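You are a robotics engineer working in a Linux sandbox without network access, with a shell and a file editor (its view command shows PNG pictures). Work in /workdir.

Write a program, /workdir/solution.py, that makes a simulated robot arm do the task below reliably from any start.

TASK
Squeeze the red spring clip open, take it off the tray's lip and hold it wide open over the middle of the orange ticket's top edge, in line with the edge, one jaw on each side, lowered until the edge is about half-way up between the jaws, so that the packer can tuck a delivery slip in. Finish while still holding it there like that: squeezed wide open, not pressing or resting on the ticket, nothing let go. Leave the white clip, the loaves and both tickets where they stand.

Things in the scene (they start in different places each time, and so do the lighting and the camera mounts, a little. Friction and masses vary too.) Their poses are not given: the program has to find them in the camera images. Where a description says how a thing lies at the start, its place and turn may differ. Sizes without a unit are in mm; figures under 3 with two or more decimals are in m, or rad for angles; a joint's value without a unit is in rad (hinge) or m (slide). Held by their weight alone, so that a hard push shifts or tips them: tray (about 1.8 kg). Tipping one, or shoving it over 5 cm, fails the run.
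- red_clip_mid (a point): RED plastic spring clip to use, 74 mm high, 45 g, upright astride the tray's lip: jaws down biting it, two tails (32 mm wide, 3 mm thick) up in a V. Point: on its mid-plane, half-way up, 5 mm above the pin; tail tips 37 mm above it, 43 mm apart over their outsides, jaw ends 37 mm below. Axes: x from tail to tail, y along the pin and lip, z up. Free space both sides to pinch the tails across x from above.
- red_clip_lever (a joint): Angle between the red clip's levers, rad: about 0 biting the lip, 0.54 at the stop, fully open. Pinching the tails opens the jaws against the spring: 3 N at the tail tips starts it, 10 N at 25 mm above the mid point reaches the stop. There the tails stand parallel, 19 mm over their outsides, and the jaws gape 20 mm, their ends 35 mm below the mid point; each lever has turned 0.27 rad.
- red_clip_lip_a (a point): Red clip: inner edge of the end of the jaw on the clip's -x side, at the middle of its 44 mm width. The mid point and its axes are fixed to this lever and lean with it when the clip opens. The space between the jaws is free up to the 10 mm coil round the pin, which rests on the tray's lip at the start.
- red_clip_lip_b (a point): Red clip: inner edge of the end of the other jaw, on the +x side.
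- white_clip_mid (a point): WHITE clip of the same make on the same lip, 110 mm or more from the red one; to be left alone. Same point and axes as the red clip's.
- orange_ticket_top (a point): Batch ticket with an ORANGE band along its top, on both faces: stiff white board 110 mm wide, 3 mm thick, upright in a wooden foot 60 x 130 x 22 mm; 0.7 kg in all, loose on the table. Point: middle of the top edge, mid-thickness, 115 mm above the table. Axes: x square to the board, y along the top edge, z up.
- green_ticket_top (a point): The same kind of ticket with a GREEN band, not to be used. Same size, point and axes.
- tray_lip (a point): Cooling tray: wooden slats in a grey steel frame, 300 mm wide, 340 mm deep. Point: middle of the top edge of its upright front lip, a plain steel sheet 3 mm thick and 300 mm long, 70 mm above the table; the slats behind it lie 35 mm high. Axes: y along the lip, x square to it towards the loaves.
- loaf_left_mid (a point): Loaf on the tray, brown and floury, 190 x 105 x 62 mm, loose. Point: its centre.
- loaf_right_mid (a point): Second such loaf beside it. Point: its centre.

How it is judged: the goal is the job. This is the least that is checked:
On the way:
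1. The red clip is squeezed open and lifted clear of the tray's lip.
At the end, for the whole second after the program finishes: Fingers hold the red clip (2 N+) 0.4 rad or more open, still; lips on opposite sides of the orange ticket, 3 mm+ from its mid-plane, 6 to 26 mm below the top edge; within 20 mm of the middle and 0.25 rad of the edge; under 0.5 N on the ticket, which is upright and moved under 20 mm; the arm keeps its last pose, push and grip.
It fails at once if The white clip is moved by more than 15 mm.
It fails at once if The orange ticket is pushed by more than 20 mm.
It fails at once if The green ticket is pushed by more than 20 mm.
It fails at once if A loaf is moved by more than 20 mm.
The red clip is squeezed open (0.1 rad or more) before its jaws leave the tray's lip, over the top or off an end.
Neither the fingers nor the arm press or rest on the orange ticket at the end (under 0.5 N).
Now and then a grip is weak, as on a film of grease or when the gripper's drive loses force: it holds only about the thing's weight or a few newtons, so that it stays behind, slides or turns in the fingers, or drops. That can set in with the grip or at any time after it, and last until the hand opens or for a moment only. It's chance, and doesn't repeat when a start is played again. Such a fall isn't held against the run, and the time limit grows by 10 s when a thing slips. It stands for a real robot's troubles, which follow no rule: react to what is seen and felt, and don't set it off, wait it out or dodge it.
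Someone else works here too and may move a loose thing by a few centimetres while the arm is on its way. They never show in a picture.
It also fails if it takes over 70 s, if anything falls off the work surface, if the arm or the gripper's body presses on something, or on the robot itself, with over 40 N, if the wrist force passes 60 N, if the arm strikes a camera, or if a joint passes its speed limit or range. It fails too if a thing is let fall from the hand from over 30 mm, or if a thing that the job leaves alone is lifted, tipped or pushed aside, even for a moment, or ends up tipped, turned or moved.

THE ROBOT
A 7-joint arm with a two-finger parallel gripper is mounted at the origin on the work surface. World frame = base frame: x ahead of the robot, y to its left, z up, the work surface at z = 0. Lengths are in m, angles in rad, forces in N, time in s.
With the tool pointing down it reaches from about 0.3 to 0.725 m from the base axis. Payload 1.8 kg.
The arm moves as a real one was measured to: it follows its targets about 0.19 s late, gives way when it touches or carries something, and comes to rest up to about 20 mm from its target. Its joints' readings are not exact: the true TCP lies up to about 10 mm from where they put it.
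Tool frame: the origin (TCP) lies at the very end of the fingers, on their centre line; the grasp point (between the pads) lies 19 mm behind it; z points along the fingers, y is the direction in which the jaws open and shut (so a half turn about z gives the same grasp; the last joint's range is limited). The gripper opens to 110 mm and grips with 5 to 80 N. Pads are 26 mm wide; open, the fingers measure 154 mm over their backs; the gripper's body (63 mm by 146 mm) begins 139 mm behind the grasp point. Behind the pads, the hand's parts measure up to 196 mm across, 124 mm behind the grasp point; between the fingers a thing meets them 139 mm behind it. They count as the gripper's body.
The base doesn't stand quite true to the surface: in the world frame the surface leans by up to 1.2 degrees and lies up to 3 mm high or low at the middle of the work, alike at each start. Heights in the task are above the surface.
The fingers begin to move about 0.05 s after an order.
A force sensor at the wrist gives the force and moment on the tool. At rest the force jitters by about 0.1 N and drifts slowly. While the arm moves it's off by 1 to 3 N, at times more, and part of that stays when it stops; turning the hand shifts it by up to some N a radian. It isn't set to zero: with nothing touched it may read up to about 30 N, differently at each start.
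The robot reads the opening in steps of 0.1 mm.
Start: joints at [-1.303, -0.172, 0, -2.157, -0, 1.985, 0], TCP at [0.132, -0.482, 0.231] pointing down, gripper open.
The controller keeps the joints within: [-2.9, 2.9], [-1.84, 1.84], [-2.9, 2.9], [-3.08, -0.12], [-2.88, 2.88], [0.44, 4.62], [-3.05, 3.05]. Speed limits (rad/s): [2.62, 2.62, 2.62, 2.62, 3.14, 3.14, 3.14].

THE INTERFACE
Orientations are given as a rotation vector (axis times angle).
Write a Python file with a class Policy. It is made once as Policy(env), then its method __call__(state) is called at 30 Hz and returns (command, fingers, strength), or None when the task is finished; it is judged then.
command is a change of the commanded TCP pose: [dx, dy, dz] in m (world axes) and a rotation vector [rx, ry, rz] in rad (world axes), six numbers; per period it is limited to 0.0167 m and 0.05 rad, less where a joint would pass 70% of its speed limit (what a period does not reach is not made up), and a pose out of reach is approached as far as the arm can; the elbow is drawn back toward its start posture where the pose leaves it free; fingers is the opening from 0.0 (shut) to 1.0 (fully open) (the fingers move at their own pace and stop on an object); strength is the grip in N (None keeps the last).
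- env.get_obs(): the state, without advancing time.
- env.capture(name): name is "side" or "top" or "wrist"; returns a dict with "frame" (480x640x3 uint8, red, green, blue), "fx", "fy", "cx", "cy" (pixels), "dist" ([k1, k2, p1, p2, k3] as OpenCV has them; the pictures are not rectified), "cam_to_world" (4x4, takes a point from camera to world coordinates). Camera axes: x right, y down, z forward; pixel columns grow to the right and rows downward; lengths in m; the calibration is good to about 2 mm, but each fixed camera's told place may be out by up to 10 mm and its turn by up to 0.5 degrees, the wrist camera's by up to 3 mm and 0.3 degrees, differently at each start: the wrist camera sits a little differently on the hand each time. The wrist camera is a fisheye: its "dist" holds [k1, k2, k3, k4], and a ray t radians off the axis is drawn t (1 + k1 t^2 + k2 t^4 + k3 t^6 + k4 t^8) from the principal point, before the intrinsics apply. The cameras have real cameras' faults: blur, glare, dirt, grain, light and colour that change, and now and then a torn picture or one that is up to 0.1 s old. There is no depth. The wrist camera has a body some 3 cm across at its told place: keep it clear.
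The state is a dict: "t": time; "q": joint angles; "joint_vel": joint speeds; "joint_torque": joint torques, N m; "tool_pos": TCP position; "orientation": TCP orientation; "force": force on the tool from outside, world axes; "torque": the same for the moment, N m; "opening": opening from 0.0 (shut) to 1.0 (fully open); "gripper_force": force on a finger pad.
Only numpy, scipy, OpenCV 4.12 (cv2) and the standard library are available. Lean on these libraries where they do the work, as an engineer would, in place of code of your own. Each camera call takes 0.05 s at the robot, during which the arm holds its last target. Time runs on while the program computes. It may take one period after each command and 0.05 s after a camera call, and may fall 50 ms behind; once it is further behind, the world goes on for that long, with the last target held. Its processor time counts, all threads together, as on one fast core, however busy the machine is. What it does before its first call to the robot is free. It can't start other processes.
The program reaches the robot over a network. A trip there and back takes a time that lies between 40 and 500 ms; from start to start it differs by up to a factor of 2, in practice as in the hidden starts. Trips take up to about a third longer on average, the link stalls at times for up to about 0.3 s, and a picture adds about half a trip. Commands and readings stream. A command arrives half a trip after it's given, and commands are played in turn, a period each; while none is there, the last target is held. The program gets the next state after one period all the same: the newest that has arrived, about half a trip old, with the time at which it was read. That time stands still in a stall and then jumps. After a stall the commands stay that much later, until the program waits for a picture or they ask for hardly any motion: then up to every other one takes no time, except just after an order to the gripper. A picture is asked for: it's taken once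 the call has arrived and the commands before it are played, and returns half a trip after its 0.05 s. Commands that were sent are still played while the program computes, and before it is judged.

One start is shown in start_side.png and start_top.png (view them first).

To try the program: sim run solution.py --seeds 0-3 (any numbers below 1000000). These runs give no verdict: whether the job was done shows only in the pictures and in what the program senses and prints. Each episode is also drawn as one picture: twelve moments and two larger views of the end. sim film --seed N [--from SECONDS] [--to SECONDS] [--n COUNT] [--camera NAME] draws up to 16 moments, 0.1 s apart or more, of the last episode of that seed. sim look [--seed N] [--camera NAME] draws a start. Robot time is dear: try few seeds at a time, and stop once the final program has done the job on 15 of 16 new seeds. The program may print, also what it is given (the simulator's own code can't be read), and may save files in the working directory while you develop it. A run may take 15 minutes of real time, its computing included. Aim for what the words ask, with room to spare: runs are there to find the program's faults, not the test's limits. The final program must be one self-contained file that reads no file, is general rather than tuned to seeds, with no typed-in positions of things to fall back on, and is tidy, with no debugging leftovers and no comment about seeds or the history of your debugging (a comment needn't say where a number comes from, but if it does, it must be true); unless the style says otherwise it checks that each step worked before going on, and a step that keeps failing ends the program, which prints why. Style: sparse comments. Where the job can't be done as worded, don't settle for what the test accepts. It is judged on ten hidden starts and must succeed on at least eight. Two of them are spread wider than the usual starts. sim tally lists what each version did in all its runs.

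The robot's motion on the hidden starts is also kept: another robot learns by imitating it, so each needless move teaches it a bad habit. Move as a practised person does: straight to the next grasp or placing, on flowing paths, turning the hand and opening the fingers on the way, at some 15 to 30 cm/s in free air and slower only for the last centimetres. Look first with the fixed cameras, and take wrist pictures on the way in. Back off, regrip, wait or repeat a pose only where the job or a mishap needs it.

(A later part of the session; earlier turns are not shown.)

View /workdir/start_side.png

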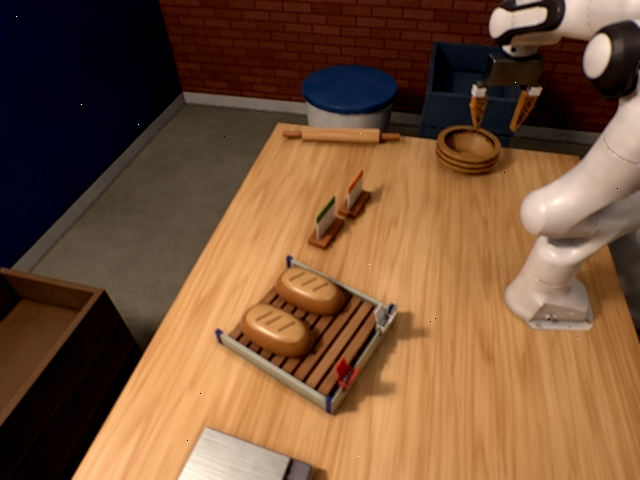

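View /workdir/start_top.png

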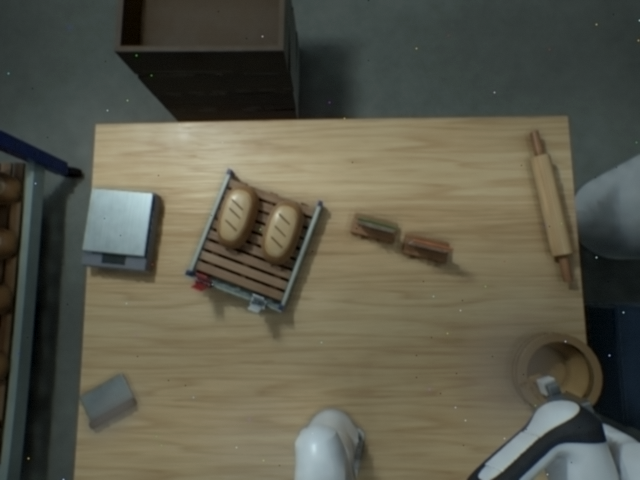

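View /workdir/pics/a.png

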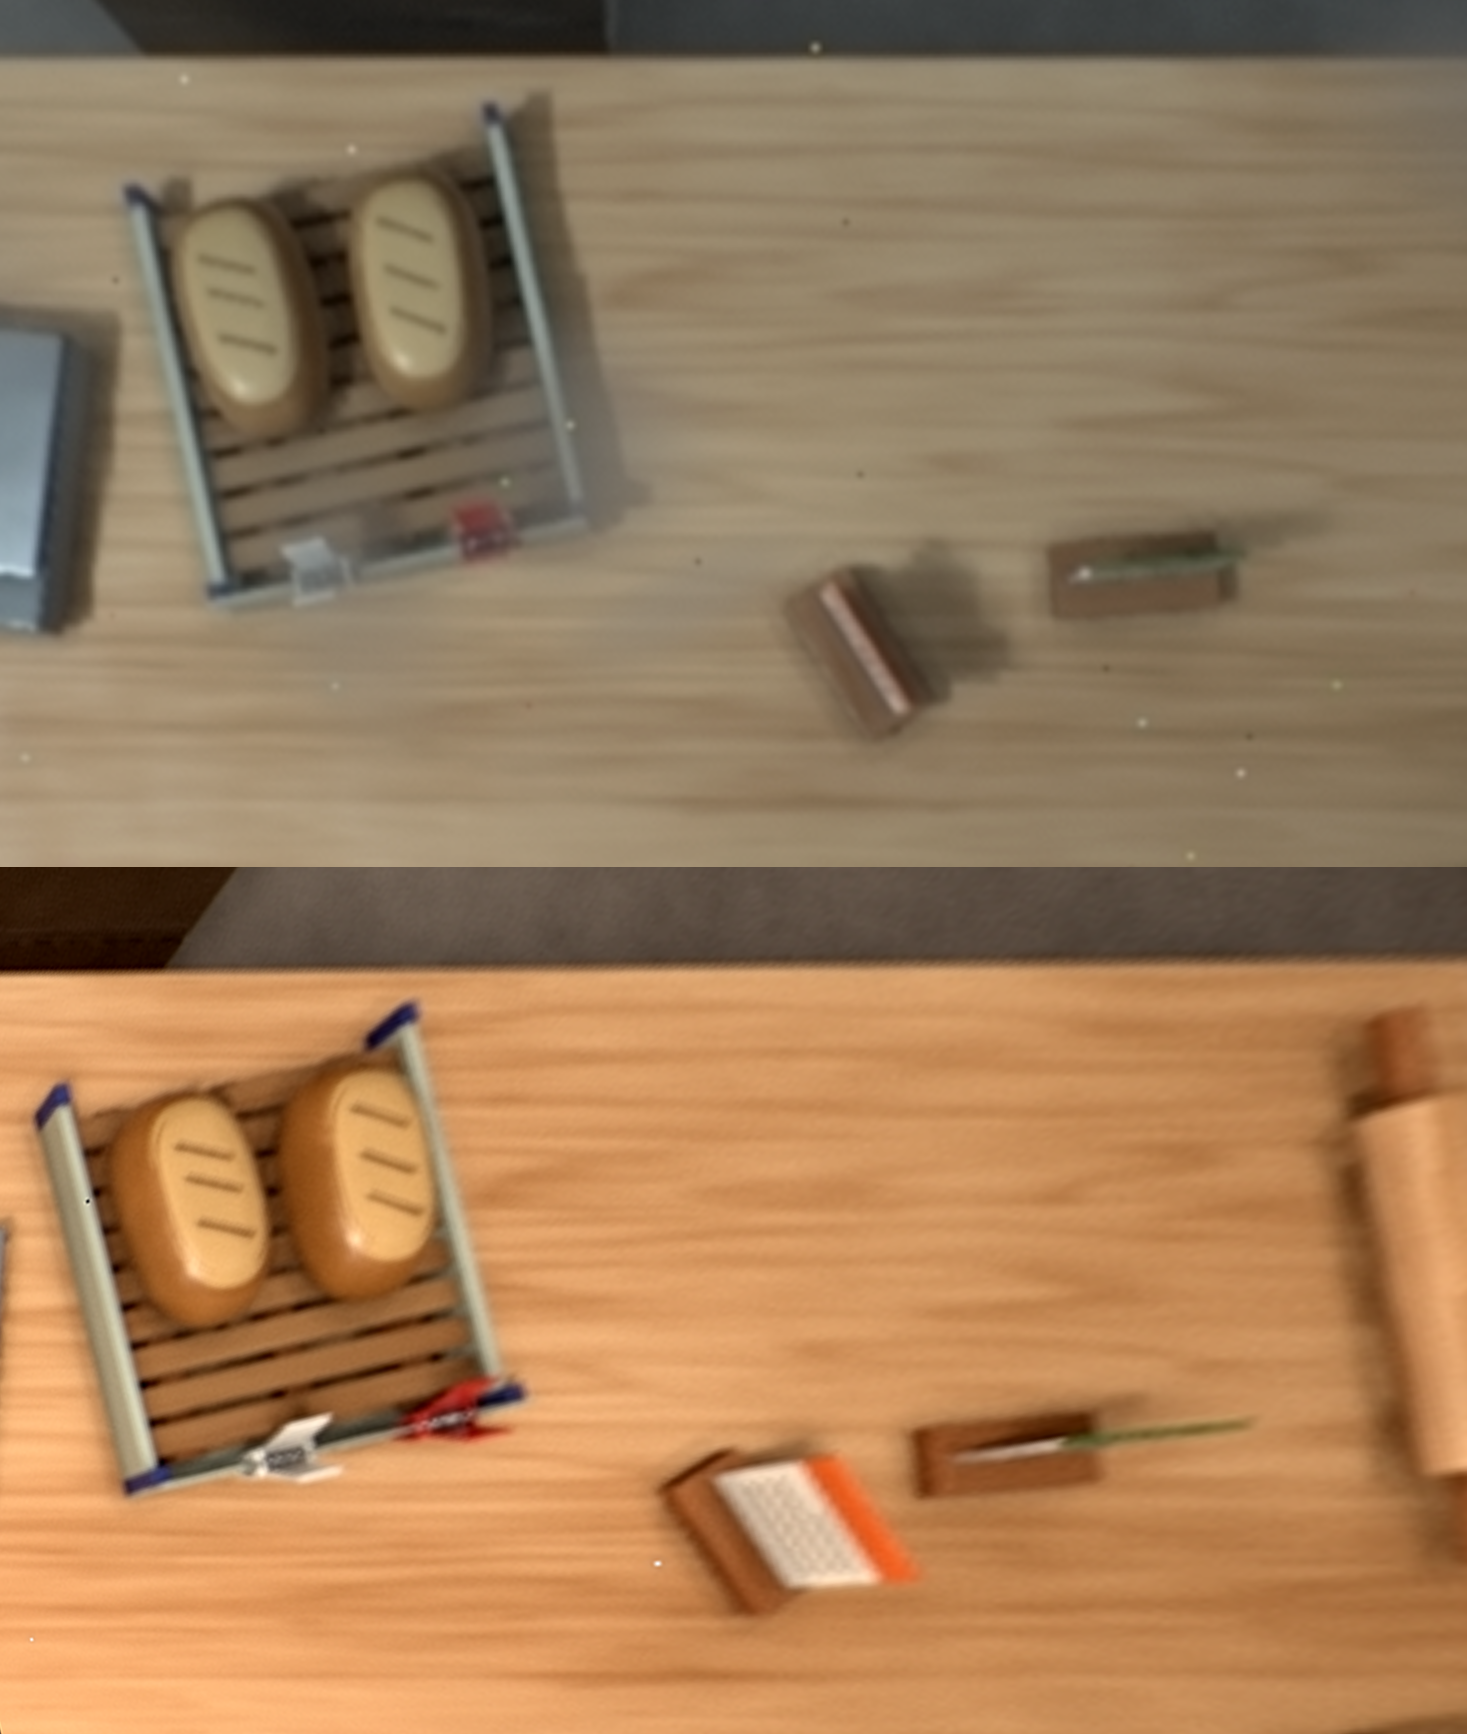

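```bash
cd /workdir; cat > dev/probe1.py <<'E'
import numpy as np, pickle
from scipy.spatial.transform import Rotation as R
def down(yaw): return R.from_euler('z',yaw)*R.from_euler('x',np.pi)
class Policy:
    def __init__(s, env):
        s.env=env; s.st=env.get_obs(); s.p=s.st['tool_pos'].copy(); s.r=R.from_rotvec(s.st['orientation']); s.f=1.; s.log=[]; s.pics=[]; s.g=s.run(); s.N=25
    def go(s,p,yaw,T,hold=25):
        p0=s.p.copy(); r0=s.r; rv=(down(yaw)*r0.inv()).as_rotvec(); n=int(T*30)
        for i in range(1,n+hold+1):
            u=min(i/n,1); u=u**3*(10-15*u+6*u*u)
            pn=p0+u*(np.array(p)-p0); rn=R.from_rotvec(rv*u)*r0
            c=np.r_[pn-s.p,(rn*s.r.inv()).as_rotvec()]; s.p=pn; s.r=rn
            yield c
    def fix(s,p,yaw):
        e=np.array(p)-s.st['tool_pos']; print('err',np.round(e*1e3,1),np.round((down(yaw)*R.from_rotvec(s.st['orientation']).inv()).as_rotvec(),3))
        return e
    def pic(s,*n):
        for k in n or ['wrist']: s.pics.append((k,s.env.capture(k),s.st))
    def run(s):
        y=.22-np.pi/2; c=np.array([.549,.192,0]); z=np.array([0,0,1.])
        yield from s.go([.48,-.2,.26],y,2,0); s.pic()
        s.f=.65
        yield from s.go(c+z*.2,y,2); e=s.fix(c+z*.2,y); s.pic()
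        yield from s.go(c+z*.135+e,y,.8); e+=s.fix(c+z*.135,y); s.pic()
        yield from s.go(c+z*.088+e,y,.8); e+=s.fix(c+z*.088,y); s.pic('wrist','side')
        s.f=0
        yield from s.go(s.p,y,1); s.pic('wrist','side')
        yield from s.go(c+z*.19+e,y,1); s.fix(c+z*.19,y);s.pic('wrist','side')
        t=np.array([.4625,-.099,0]); y=.52
        y-=np.pi
        yield from s.go(t+z*.21+e,y,2); e+=s.fix(t+z*.21,y); s.pic()
        yield from s.go(t+z*.175+e,y,.7); e+=s.fix(t+z*.175,y); s.pic('wrist','side')
        for d in ([.002,0,0],[.002,0,0],[-.004,0,0],[0,.002,0],[0,.002,0],[0,-.004,0]):
            a=s.st['tool_pos']; yield from s.go(s.p+d,y,.2,22); print(d,np.round((s.st['tool_pos']-a)*1e3,2))
        pickle.dump((s.log,s.pics),open('/workdir/data/p1.pkl','wb'))
    def __call__(s,st):
        s.st=st; c=next(s.g,None)
        s.log.append((st,s.p.copy(),s.r.as_rotvec(),s.f))
        return None if c is None else (c,s.f,s.N)
E
time sim run dev/probe1.py --seeds 0; ls pics
```

```text
seed 0: ran (26.88 s)
  peaks (forces smoothed over 0.04 s; joint_speed as a share of its limit): {'wrist_N': 9.83, 'joint_speed': 0.27}
  printed:
    err [6.4 2.3 3.2] [ 0.001 -0.01  -0.012]
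    err [-3.2 -2.3  0.8] [-0.001 -0.021 -0.013]
    err [-1.1  2.4 -1.7] [ 0.009 -0.016 -0.011]
    err [-7.   1.   2.5] [ 0.014  0.015 -0.003]
    err [-10.9  -2.5   3.4] [-0.008 -0.004 -0.018]
    err [ 9.4  0.1 -0.8] [-0.004 -0.033 -0.006]
    [0.002, 0, 0] [ 0.42 -0.94  0.34]
    [0.002, 0, 0] [ 0.5  -0.53  0.24]
    [-0.004, 0, 0] [-0.24 -1.22  0.07]
    [0, 0.002, 0] [ 0.16  1.7  -0.15]
    [0, 0.002, 0] [ 0.17  1.99 -0.21]
    [0, -0.004, 0] [-0.79 -3.55 -0.01]
seed 0 drawn, picture: /workdir/pics/film_3_0.png
1 run
a.png
film_3_0.png
look_1.png
look_2.png
look_3.png
m_side.png
m_top.png

real	0m22.498s
user	0m0.022s
sys	0m0.010s
```

```bash
cd /workdir; cat > dev/m3.py <<'E'
import cv2,numpy as np,pickle
from scipy.spatial.transform import Rotation as R
np.set_printoptions(precision=1,suppress=True,linewidth=200)
log,pics=pickle.load(open('data/p1.pkl','rb'))
w=[c['frame'][...,::-1] for k,c,s in pics if k=='wrist']
cv2.imwrite('pics/a.png',np.vstack([np.hstack(w[:2]),np.hstack(w[6:8])]))
z=[cv2.resize(i[170:340,245:415],None,fx=3.6,fy=3.6,interpolation=cv2.INTER_CUBIC) for i in w[1:]]
z=z[:3]+z[4:]
cv2.imwrite('pics/b.png',np.vstack([np.hstack(z[:3]),np.hstack(z[3:6])]))
for s,p,r,f in log[:470:4]:
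    print('%.2f'%s['t'],p*1e3,(p-s['tool_pos'])*1e3,(R.from_rotvec(r)*R.from_rotvec(s['orientation']).inv()).as_rotvec()*1e3,'%.1f %.1f'%(s['opening']*110,s['gripper_force']),s['force']-log[0][0]['force'])
E
python3 dev/m3.py
```

View /workdir/pics/film_3_0.png

View /workdir/pics/a.png

View /workdir/pics/b.png

```text
0.00 [ 132.2 -481.8  228.7] [0. 0. 0.] [-0. -0. -0.] 110.0 0.0 [0. 0. 0.]
0.06 [ 134.  -480.4  228.8] [1.8 1.4 0.2] [-0.  -0.  -0.2] 110.0 0.0 [0.1 0.  0.1]
0.17 [ 141.5 -474.4  229.5] [9.3 7.5 0.8] [-0.1 -0.  -1.3] 110.0 0.0 [-0.  0.  0.]
0.27 [ 157.1 -461.7  230.9] [24.9 20.2  2.2] [-0.3 -0.1 -3.4] 110.0 0.0 [-0.  -0.1 -0. ]
0.44 [ 181.5 -441.9  233.1] [48.9 39.8  4.4] [-0.6 -0.2 -7.6] 110.0 0.0 [-0.6 -0.3  0.3]
0.58 [ 214.  -415.6  236. ] [76.3 64.3  7.8] [ -1.7  -1.4 -20. ] 110.0 0.0 [-2.2 -0.4 -0.3]
0.71 [ 252.8 -384.2  239.5] [101.9  89.3  12.3] [ -4.1  -3.6 -27.7] 110.0 0.0 [-2.6 -1.4  0.2]
0.85 [ 295.2 -349.7  243.4] [116.1 107.1  15.6] [ -4.9  -2.3 -32.7] 110.0 0.0 [-1.  -2.3 -0.1]
0.97 [ 338.5 -314.7  247.3] [125.5 119.9  16.7] [ -1.5   0.6 -37.4] 110.0 0.0 [-2.2 -1.5 -0.8]
1.12 [ 379.5 -281.5  250.9] [121.2 117.9  15.3] [  1.2   3.3 -39.7] 110.0 0.0 [-0.7  0.2 -0.2]
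1.25 [ 415.4 -252.4  254.2] [116.6 112.9  13.9] [  4.    4.6 -40.8] 110.0 0.0 [-0.7 -0.1  0.1]
1.37 [ 444.  -229.2  256.8] [108.  102.4  13.9] [  8.8   5.7 -40.5] 110.0 0.0 [ 0.2  2.2 -0.8]
1.50 [ 464.  -212.9  258.6] [90.5 80.7 14. ] [ 16.1   4.8 -38. ] 110.0 0.0 [ 1.   1.5 -0.6]
1.64 [ 475.4 -203.7  259.6] [67.3 55.1 10.1] [ 26.3   7.7 -33.6] 110.0 0.0 [0.8 1.  2. ]
1.78 [ 479.6 -200.3  260. ] [41.2 30.4  5.8] [ 25.5  15.5 -27.9] 110.0 0.0 [-1.1  1.5 -0.5]
1.93 [ 480. -200.  260.] [18.7 10.8  3.7] [ 14.6  22.6 -22.3] 110.0 0.0 [1.7 1.2 0.1]
2.36 [ 480.4 -198.   259.7] [-1.8 -0.2  4.5] [ -0.7  21.  -16.4] 110.0 0.0 [-0.1  0.2 -0.2]
2.51 [ 481.8 -189.6  258.4] [0.  9.3 3. ] [ -1.2  20.7 -14.6] 101.0 0.0 [-0.2 -0.1 -0.2]
2.62 [ 484.9 -172.   255.7] [ 3.2 26.9 -0. ] [ -1.2  20.8 -14.9] 74.7 0.0 [ 0.  -0.3 -0.1]
2.77 [ 489.8 -144.4  251.5] [ 7.2 51.7 -4.5] [ -2.2  21.1 -14.7] 71.6 0.0 [ 0.2 -0.4 -0.7]
2.89 [ 496.2 -107.8  245.9] [ 11.   81.2 -10.1] [ -3.8  21.  -14.5] 71.5 0.0 [-0.3 -1.8  0.4]
3.04 [503.9 -64.1 239.2] [ 12.5 105.7 -15.8] [ -5.7  18.8 -15.2] 71.5 0.0 [-0.2 -1.3  1.3]
3.17 [512.3 -16.2 231.9] [ 15.6 126.3 -19.3] [ -8.7  10.8 -16.4] 71.5 0.0 [-0.2 -1.4 -0.6]
3.31 [520.9  32.5 224.4] [ 19.9 138.9 -21. ] [ -9.9  -2.  -17.7] 71.5 0.0 [ 1.3 -2.5 -0.1]
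3.42 [529.1  78.7 217.3] [ 24.3 146.5 -23. ] [ -7.4 -10.9 -18.9] 71.5 0.0 [-0.8 -0.8  1. ]
3.58 [536.2 119.2 211.1] [ 25.2 132.5 -23.1] [ -2.9 -11.1 -20.1] 71.5 0.0 [ 0.6 -1.  -0.1]
3.70 [541.9 151.4 206.2] [ 26.5 118.6 -21.2] [ -4.4  -8.1 -18.2] 71.5 0.0 [ 0.2 -0.7  1. ]
3.84 [545.8 174.  202.8] [ 27.5  93.8 -14.8] [ -0.1  -7.9 -17.6] 71.5 0.0 [1.  0.8 0.3]
3.97 [548.1 186.8 200.8] [ 25.8  70.2 -10. ] [  4.1  -7.8 -18. ] 71.5 0.0 [-0.4  0.6 -0.6]
4.10 [548.9 191.5 200.1] [21.6 43.4 -5.6] [  4.9  -8.2 -18. ] 71.5 0.0 [ 0.5  0.2 -0.1]
4.23 [549. 192. 200.] [16.9 20.6 -1.6] [  2.9  -9.9 -18.1] 71.5 0.0 [ 0.1 -0.1  0.3]
4.38 [549. 192. 200.] [13.   5.2  1.4] [ -1.3 -11.8 -18.1] 71.5 0.0 [-0.5  1.5 -0.3]
4.50 [549. 192. 200.] [10.5  0.   2.9] [ -4.4 -13.  -17.4] 71.5 0.0 [ 0.2  0.6 -0.3]
4.62 [549. 192. 200.] [8.6 0.2 3.3] [ -4.9 -12.8 -15.5] 71.5 0.0 [ 0.3 -0.1 -0.1]
4.76 [549. 192. 200.] [7.3 1.7 3. ] [ -3.4 -11.4 -12.7] 71.5 0.0 [-0.1 -0.2  0.1]
4.90 [549. 192. 200.] [6.6 2.2 3. ] [ -1.7 -10.4 -11.9] 71.5 0.0 [ 0.1 -0.   0. ]
5.03 [549. 192. 200.] [6.4 2.2 3.2] [ -0.1 -10.1 -12.1] 71.5 0.0 [-0.   0.1 -0.1]
5.48 [549.2 192.1 197.8] [6.  3.1 1.4] [  4.8  -9.  -11.6] 71.5 0.0 [-0.   0.1 -0. ]
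5.62 [550.3 192.5 187. ] [ 7.1  3.4 -9.3] [  5.   -8.9 -11.7] 71.5 0.0 [-0.1  0.1  0. ]
5.75 [552.2 193.1 169.1] [  8.9   4.3 -27.2] [  5.6  -8.8 -11.4] 71.5 0.0 [ 0.1 -0.1  0.1]
5.88 [554.1 193.8 151.2] [ 10.7   5.2 -43.9] [  6.6 -10.2 -11.1] 71.5 0.0 [-0.2 -0.4  1. ]
6.01 [555.2 194.2 140.4] [  9.7   4.1 -48.6] [  3.9 -10.4 -11.6] 71.5 0.0 [0.1 0.5 1.8]
6.14 [555.4 194.3 138.2] [  7.    1.8 -35.6] [ -2.1 -12.  -12. ] 71.5 0.0 [-0.6  0.3  0.8]
6.28 [555.4 194.3 138.2] [  5.5  -0.  -15.2] [ -6.8 -18.2 -12.5] 71.5 0.0 [-1.  -0.2 -0.1]
6.42 [555.4 194.3 138.2] [ 4.9 -0.7 -1.3] [ -8.1 -23.8 -12.8] 71.5 0.0 [-0.6  0.3 -1.4]
6.55 [555.4 194.3 138.2] [ 4.4 -0.9  3.3] [ -7.4 -25.3 -12.7] 71.5 0.0 [-0.1 -0.2 -0.6]
6.67 [555.4 194.3 138.2] [ 3.8 -0.9  3.5] [ -5.9 -23.5 -13. ] 71.5 0.0 [0.1 0.  0.5]
6.82 [555.4 194.3 138.2] [ 3.5 -0.7  3.7] [ -3.9 -22.5 -13.3] 71.5 0.0 [0.  0.1 0.1]
6.95 [555.4 194.3 138.2] [ 3.3 -0.3  4. ] [ -1.9 -21.8 -13.2] 71.5 0.0 [-0.1  0.2  0.2]
7.39 [555.3 194.2 137.5] [2.7 0.9 3.9] [  3.7 -20.  -12.7] 71.5 0.0 [-0.   0.1  0.2]
7.51 [554.9 193.9 131.2] [ 2.2  0.6 -2.4] [  4.  -19.9 -12.8] 71.5 0.0 [-0.   0.2 -0.1]
7.66 [554.  193.3 118.8] [  1.3   0.1 -14.8] [  4.4 -19.7 -12.7] 71.5 0.0 [-0.   0.1 -0. ]
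7.78 [553.1 192.6 104.8] [ -0.1  -0.3 -28.7] [  5.2 -18.6 -12.3] 71.5 0.0 [0.2 0.3 0.1]
7.92 [552.4 192.1  95.1] [ -1.3  -0.4 -35.9] [  5.3 -14.6 -11.9] 71.5 0.0 [0.1 1.  1.4]
8.06 [552.2 191.9  92.1] [ -0.4   0.1 -28.7] [  4.7 -12.5 -11.6] 71.5 0.0 [0.1 0.4 0.3]
8.18 [552.2 191.9  92.1] [  1.3   0.7 -15.5] [  4.1 -14.6 -11.1] 71.5 0.0 [-0.2  0.7  0. ]
8.32 [552.2 191.9  92.1] [ 2.8  1.2 -3.4] [  4.1 -17.9 -10.5] 71.5 0.0 [-0.2 -0.4 -0.5]
8.46 [552.2 191.9  92.1] [3.1 1.7 2. ] [  5.1 -19.7 -10.2] 71.5 0.0 [-0.1  0.1 -0.3]
8.58 [552.2 191.9  92.1] [2.6 1.8 2.2] [  5.9 -18.2 -10.2] 71.5 0.0 [ 0.1  0.1 -0.2]
8.72 [552.2 191.9  92.1] [2.3 1.9 2.3] [  7.2 -17.1 -10.5] 71.5 0.0 [0.2 0.1 0. ]
8.86 [552.2 191.9  92.1] [2.2 2.1 2.3] [  8.4 -16.6 -10.6] 71.5 0.0 [-0.   0.1 -0.2]
9.63 [552.2 191.9  92.1] [1.8 3.  2.6] [ 12.7 -15.2 -10.7] 71.5 0.0 [0.1 0.1 0.1]
9.77 [552.2 191.9  92.1] [1.8 3.1 2.6] [ 12.7 -15.2 -10.6] 71.5 0.0 [-0.1  0.   0.1]
9.90 [552.2 191.9  92.1] [1.8 3.1 2.6] [ 12.8 -15.2 -10.6] 51.7 0.0 [-0.1  0.1  0.1]
10.03 [552.2 191.9  92.1] [-1.4  2.1 -1.8] [ 10.5  -5.6 -10.8] 17.3 25.0 [0.4 1.  0.5]
10.16 [552.2 191.9  92.1] [-0.7  2.5 -1.2] [ 11.9  -6.8 -10.9] 17.3 25.0 [-0.2  0.5 -0.9]
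10.30 [552.2 191.9  92.1] [ 0.2  3.1 -0.2] [ 13.6  -8.4 -10.8] 17.3 25.0 [0.4 0.2 1.9]
10.43 [552.2 191.9  92.1] [ 0.2  3.1 -0.1] [ 14.4  -8.2 -11.2] 17.3 25.0 [0.2 0.3 2.3]
10.55 [552.2 191.9  92.1] [ 0.2  3.1 -0.1] [ 15.1  -8.  -11.5] 17.3 25.0 [0.1 0.4 2.9]
10.70 [552.2 191.9  92.1] [ 0.2  3.1 -0.1] [ 15.8  -7.8 -11.7] 17.3 25.0 [0.  0.3 3.6]
10.82 [552.2 191.9  92.1] [ 0.2  3.1 -0. ] [ 16.1  -7.7 -11.4] 17.3 25.0 [-0.2  0.2  4. ]
10.97 [552.2 191.9  92.1] [ 0.2  3.1 -0. ] [ 16.2  -7.7 -10.8] 17.3 25.0 [-0.2  0.3  4.1]
11.10 [552.2 191.9  92.1] [ 0.2  3.1 -0. ] [ 16.3  -7.6 -10.3] 17.3 25.0 [-0.2  0.2  4. ]
11.23 [552.2 191.9  92.1] [ 0.2  3.1 -0. ] [16.4 -7.6 -9.8] 17.3 25.0 [-0.2  0.4  4.1]
11.37 [552.2 191.9  92.1] [ 0.2  3.1 -0. ] [16.5 -7.5 -9.4] 17.3 25.0 [-0.3  0.3  4.1]
12.09 [552.2 192.   93. ] [0.2 3.1 0.8] [16.9 -7.4 -8.2] 17.3 25.0 [-0.1  0.4  4.1]
12.22 [552.1 192.1 100.8] [0.1 3.3 8.6] [16.9 -7.4 -8.2] 17.3 25.0 [-0.3  0.4  4. ]
12.36 [551.9 192.6 118.3] [-0.1  3.7 26.2] [16.9 -7.4 -8.1] 17.3 25.0 [-0.1  0.3  3.6]
12.49 [551.7 193.1 142.3] [-0.5  4.2 49.9] [16.8 -7.  -7.7] 17.3 25.0 [-0.1  0.4  0.6]
12.62 [551.4 193.7 166.2] [-1.9  4.7 71.8] [16.1 -3.4 -7.3] 17.3 25.0 [-0.2  0.  -1.5]
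12.76 [551.2 194.1 183.7] [-4.7  4.5 78.4] [14.7  2.8 -6.3] 17.3 25.0 [-0.4 -0.1 -1.8]
12.88 [551.1 194.3 191.6] [-6.   4.1 67.1] [15.   4.7 -5.3] 17.3 25.0 [-0.3  0.3 -1.4]
13.03 [551.1 194.3 192.4] [-6.8  3.2 37.3] [14.3  9.9 -4.3] 17.3 25.0 [ 0.8 -1.2 -0.2]
13.15 [551.1 194.3 192.4] [-6.5  2.7 16.6] [13.3 14.7 -3.9] 17.3 25.0 [ 0.7 -0.5  0.6]
13.29 [551.1 194.3 192.4] [-5.9  2.5  5.5] [12.8 17.4 -3.7] 17.3 25.0 [ 0.1 -0.1  0.1]
13.42 [551.1 194.3 192.4] [-5.3  2.8  4.8] [13.5 16.  -3.6] 17.3 25.0 [ 0.   0.1 -0.5]
13.54 [551.1 194.3 192.4] [-4.9  3.1  4.9] [14.1 14.8 -3.3] 17.3 25.0 [-0.   0.2 -0.7]
13.68 [551.1 194.3 192.4] [-4.9  3.3  5. ] [14.3 14.6 -3. ] 17.3 25.0 [ 0.1  0.1 -0.5]
13.82 [551.1 194.3 192.4] [-4.9  3.3  5. ] [14.4 14.5 -2.9] 17.3 25.0 [-0.   0.  -0.5]
14.55 [550.9 193.5 192.5] [-5.1  2.5  5. ] [14.5 14.5 -6.1] 17.3 25.0 [ 0.   0.1 -0.5]
14.68 [549.4 188.7 192.8] [-6.5 -2.3  5.4] [ 14.7  14.3 -27.1] 17.3 25.0 [-0.   0.1 -0.6]
14.83 [546.1 177.5 193.6] [ -9.9 -13.6   6.1] [ 15.   13.9 -76.2] 17.3 25.0 [-0.2  0.1 -0.6]
14.97 [540.6 158.8 194.8] [-15.5 -31.3   7.5] [  14.9   12.6 -154.9] 17.3 25.0 [-0.2  0.5 -0.3]
15.10 [532.9 133.2 196.6] [-23.9 -52.6   9.4] [  14.7    9.7 -251.3] 17.3 25.0 [-0.3  1.3  0.2]
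15.23 [523.6 101.9 198.8] [-33.8 -73.6  12.2] [  16.7    6.  -339.8] 17.3 25.0 [ 1.1  1.4 -1.1]
15.34 [513.2  66.9 201.2] [-41.8 -94.4  14.7] [  19.2    1.1 -429.4] 17.3 25.0 [ 0.   0.8 -1.6]
15.50 [502.5  30.7 203.7] [ -45.2 -100.    15. ] [  20.5   -4.9 -458.5] 17.3 25.0 [1.3 0.4 0.5]
15.61 [492.1  -4.3 206.1] [ -48.7 -108.5   14.7] [  19.    -7.8 -505.1] 17.3 25.0 [ 2.7 -0.3 -0.4]
15.75 [482.8 -35.6 208.2] [ -47.1 -102.7   13. ] [  14.5   -8.9 -486.7] 17.3 25.0 [ 3.3 -0.7 -0.5]
15.90 [475.1 -61.2 210. ] [-41.9 -87.7  11.4] [   7.3   -8.1 -423.2] 17.3 25.0 [ 2.5 -0.6 -0.9]
16.03 [469.6 -79.8 211.3] [-35.9 -72.7  10.1] [  -0.1   -6.5 -358.2] 17.3 25.0 [ 2.7 -1.8  0. ]
16.16 [466.3 -91.1 212. ] [-29.3 -56.4   8.9] [  -5.8   -5.2 -281.7] 17.3 25.0 [ 1.8 -2.2 -0.2]
16.28 [464.8 -95.9 212.4] [-22.3 -37.3   7.6] [  -8.1   -4.4 -196.3] 17.3 25.0 [ 2.4 -3.4 -0.6]
16.40 [464.6 -96.7 212.4] [-16.5 -20.9   6.5] [  -9.4   -3.8 -122.6] 17.3 25.0 [ 0.6 -3.5  0.2]
16.56 [464.6 -96.7 212.4] [-11.5  -6.8   5.7] [-10.6  -3.1 -55.6] 17.3 25.0 [ 1.5 -3.  -0.6]
16.70 [464.6 -96.7 212.4] [-9.7 -2.   5.5] [-11.   -3.1 -29.3] 17.3 25.0 [ 1.7 -2.2 -0.5]
16.82 [464.6 -96.7 212.4] [-9.3 -1.1  5.8] [-11.1  -3.5 -21.1] 17.3 25.0 [ 2.3 -2.  -0.4]
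16.96 [464.6 -96.7 212.4] [-9.1 -0.9  5.9] [-10.8  -3.9 -18.6] 17.3 25.0 [ 2.1 -2.3 -0.6]
17.10 [464.6 -96.7 212.4] [-9.  -0.6  5.9] [ -9.6  -4.1 -18.1] 17.3 25.0 [ 2.3 -2.1 -0.4]
17.23 [464.6 -96.7 212.4] [-8.9 -0.3  5.8] [ -8.4  -4.3 -17.8] 17.3 25.0 [ 2.2 -2.3 -0.5]
17.73 [464.3 -96.7 211.7] [-8.8  0.7  4.9] [ -4.2  -4.9 -16.7] 17.3 25.0 [ 1.9 -2.2 -0.7]
17.86 [462.3 -97.2 205.8] [-10.8   0.3  -1. ] [ -3.9  -5.  -16.6] 17.3 25.0 [ 2.1 -2.1 -0.7]
17.98 [458.6 -98.  195.2] [-14.5  -0.5 -11.5] [ -3.8  -5.  -16.5] 17.3 25.0 [ 2.  -2.1 -0.5]
18.12 [455.2 -98.8 185.4] [-16.8  -1.1 -20.4] [ -3.5  -7.3 -16. ] 17.3 25.0 [ 2.4 -2.1 -0.2]
18.25 [453.7 -99.1 181. ] [-13.5  -1.4 -20. ] [ -4.9 -17.5 -14.3] 17.3 25.0 [ 1.5 -2.9 -0.5]
18.38 [453.7 -99.1 180.8] [ -7.3  -1.3 -11.6] [ -6.7 -28.1 -11.3] 17.3 25.0 [ 2.9 -2.2  0.6]
18.50 [453.7 -99.1 180.8] [-3.1 -0.8 -2.9] [ -7.2 -31.6  -8.5] 17.3 25.0 [ 1.7 -2.6 -1.1]
18.66 [453.7 -99.1 180.8] [ 0.5 -0.6  4.4] [ -7.2 -34.7  -6.5] 17.3 25.0 [ 2.1 -2.3 -1.4]
```

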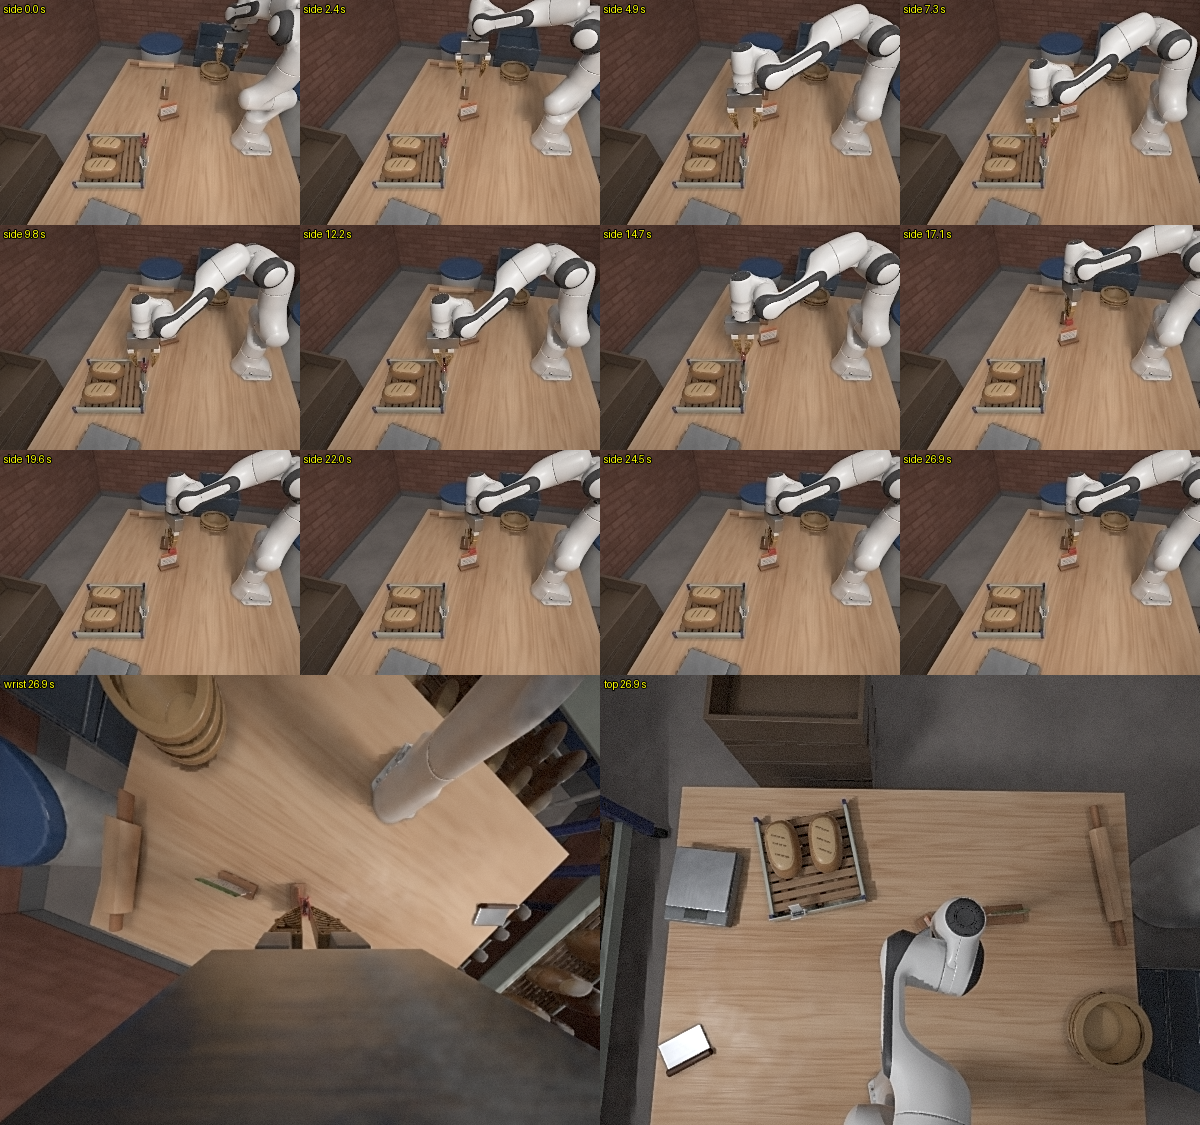

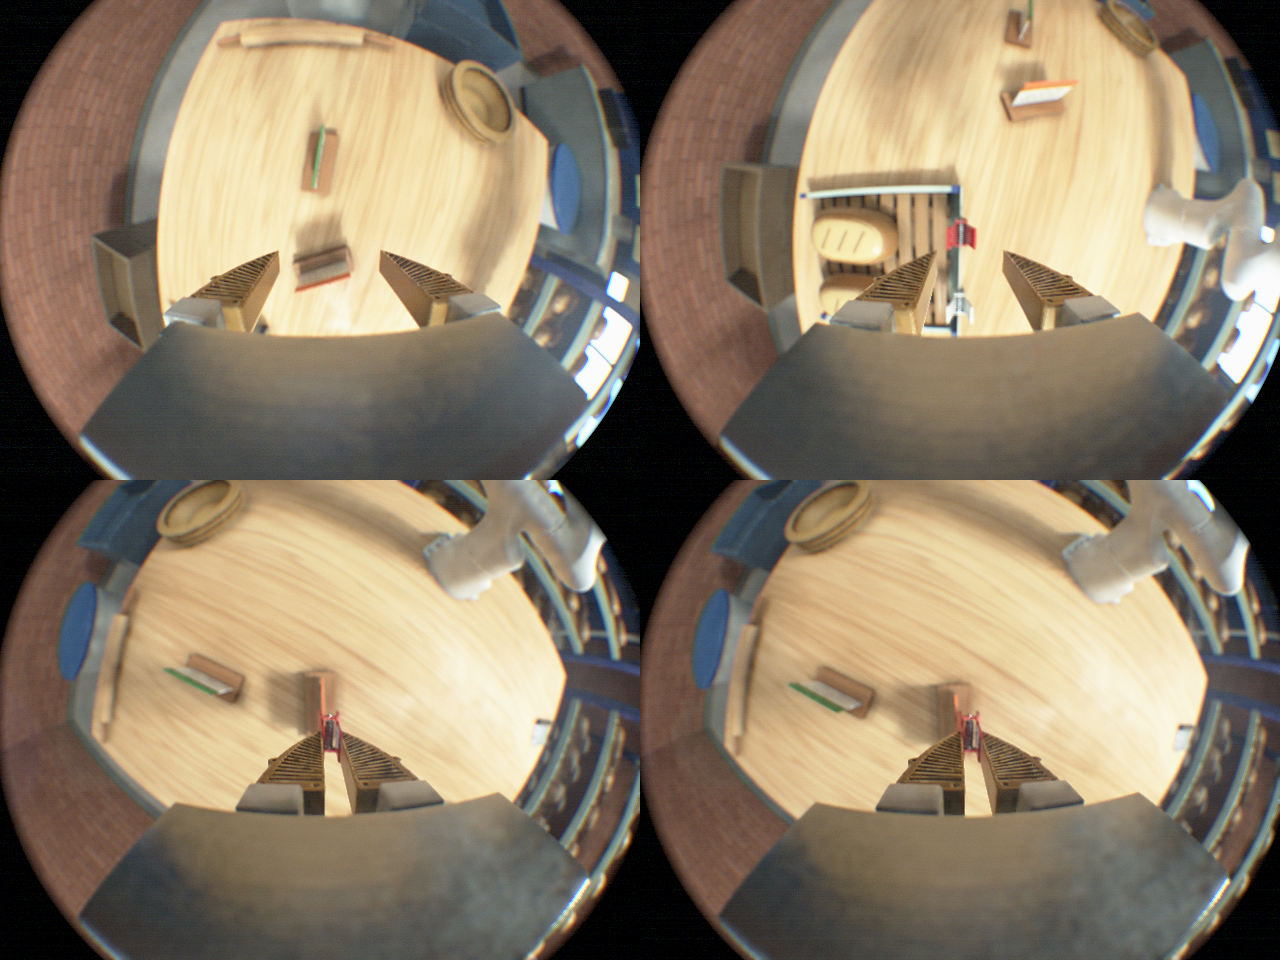

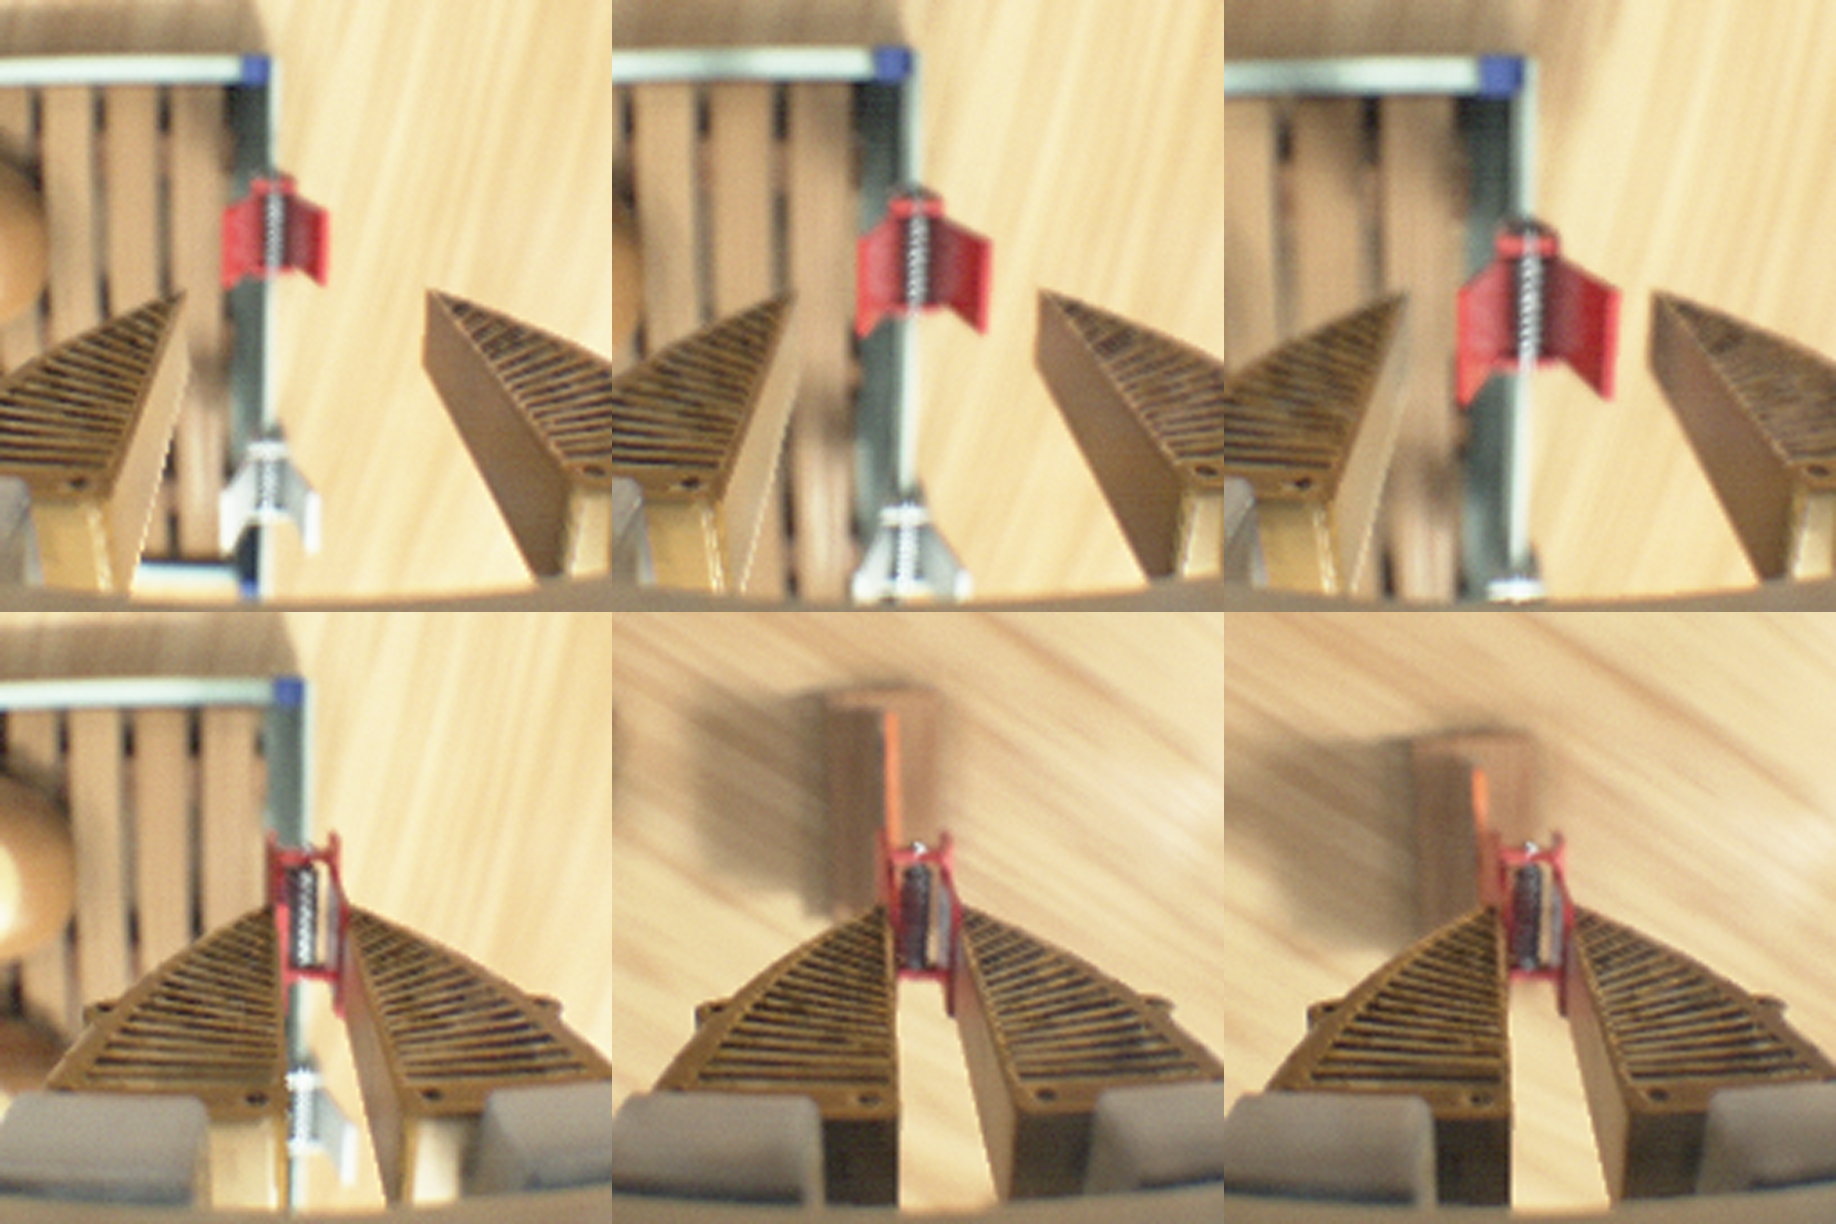

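```bash
cd /workdir; cat > dev/arm.py <<'E'
import cv2,numpy as np,pickle
from scipy.spatial.transform import Rotation as R
np.set_printoptions(precision=1,suppress=True,linewidth=200)
DH=[(0,.333,0),(0,0,-1),(0,.316,1),(.0825,0,1),(-.0825,.384,-1),(0,0,1),(.088,0,1)]
def fk(q):
    T=np.eye(4);o=[];z=[]
    for (a,d,s),t in zip(DH,q):
        ca,sa=(1,0) if s==0 else (0,s);c,n=np.cos(t),np.sin(t)
        T=T@np.array([[c,-n,0,a],[n*ca,c*ca,-sa,-sa*d],[n*sa,c*sa,ca,ca*d],[0,0,0,1]]);o.append(T[:3,3]);z.append(T[:3,2])
    return T,np.array(o),np.array(z)
def jac(q,p):
    T,o,z=fk(q);return np.vstack([np.cross(z,p-o).T,z.T])
def plot(series,t,fn,h=200,w=1700):
    ims=[]
    for ss in series:
        im=np.full((h,w,3),255,np.uint8);m=max(np.abs(s).max() for s in ss)+1e-9
        cv2.line(im,(0,h//2),(w,h//2),(180,180,180));cv2.line(im,(0,0),(w,0),(0,0,0))
        for s,c in zip(ss,[(0,0,255),(255,0,0),(0,160,0),(0,0,0)]):
            cv2.polylines(im,[np.c_[(t-t[0])/(t[-1]-t[0])*w,h/2-s/m*h/2].astype(np.int32)],False,c,1,cv2.LINE_AA)
        cv2.putText(im,'%.4g'%m,(5,15),0,.5,(0,0,0));ims.append(im)
    cv2.imwrite(fn,np.vstack(ims))
if __name__=='__main__':
    log,pics=pickle.load(open('data/p1.pkl','rb'))
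    for s,*_ in log[::150]:
        T,_,_=fk(s['q']);print((T[:3,:3].T@(s['tool_pos']-T[:3,3]))*1e3,R.from_matrix(T[:3,:3].T@R.from_rotvec(s['orientation']).as_matrix()).as_rotvec()*1e3,s['q']*1e3)
    t=np.array([l[0]['t'] for l in log]);Q=np.array([l[0]['q'] for l in log]);E=[]
    for s,p,r,f in log:
        J=jac(s['q'],s['tool_pos']);e=np.r_[p-s['tool_pos'],(R.from_rotvec(r)*R.from_rotvec(s['orientation']).inv()).as_rotvec()]
        E.append(np.linalg.solve(np.delete(J,2,1),e))
    E=np.array(E);V=np.array([l[0]['joint_vel'] for l in log]);V=np.delete(V,2,1)
    plot([[np.clip(E[:,j],-.04,.04),np.clip(V[:,j]*.3,-.04,.04)] for j in range(6)]+[[Q[:,2]]],t,'pics/a.png')
E
python3 dev/arm.py
```

View /workdir/pics/a.png

```text
[  0.   -0.  348.3] [0. 0. 0.] [-1303.   -166.6     0.  -2156.6    -0.   1985.3     0. ]
[ -0.   -0.  348.3] [-0. -0. -0.] [  -19.9    93.    366.8 -1939.9   -38.7  2016.4  1701.7]
[ -0.    0.  348.3] [ 0. -0.  0.] [  277.6   226.4    60.9 -2035.2   -35.   2248.4  1701.7]
[ -0.    0.  348.3] [-0. -0. -0.] [  -63.8  -201.6  -134.1 -2249.4   -27.4  2043.3  2422.6]
[ -0.    0.  348.3] [-0. -0. -0.] [ -165.2  -202.2   -41.2 -2327.3   -26.3  2095.2  2422.6]
```

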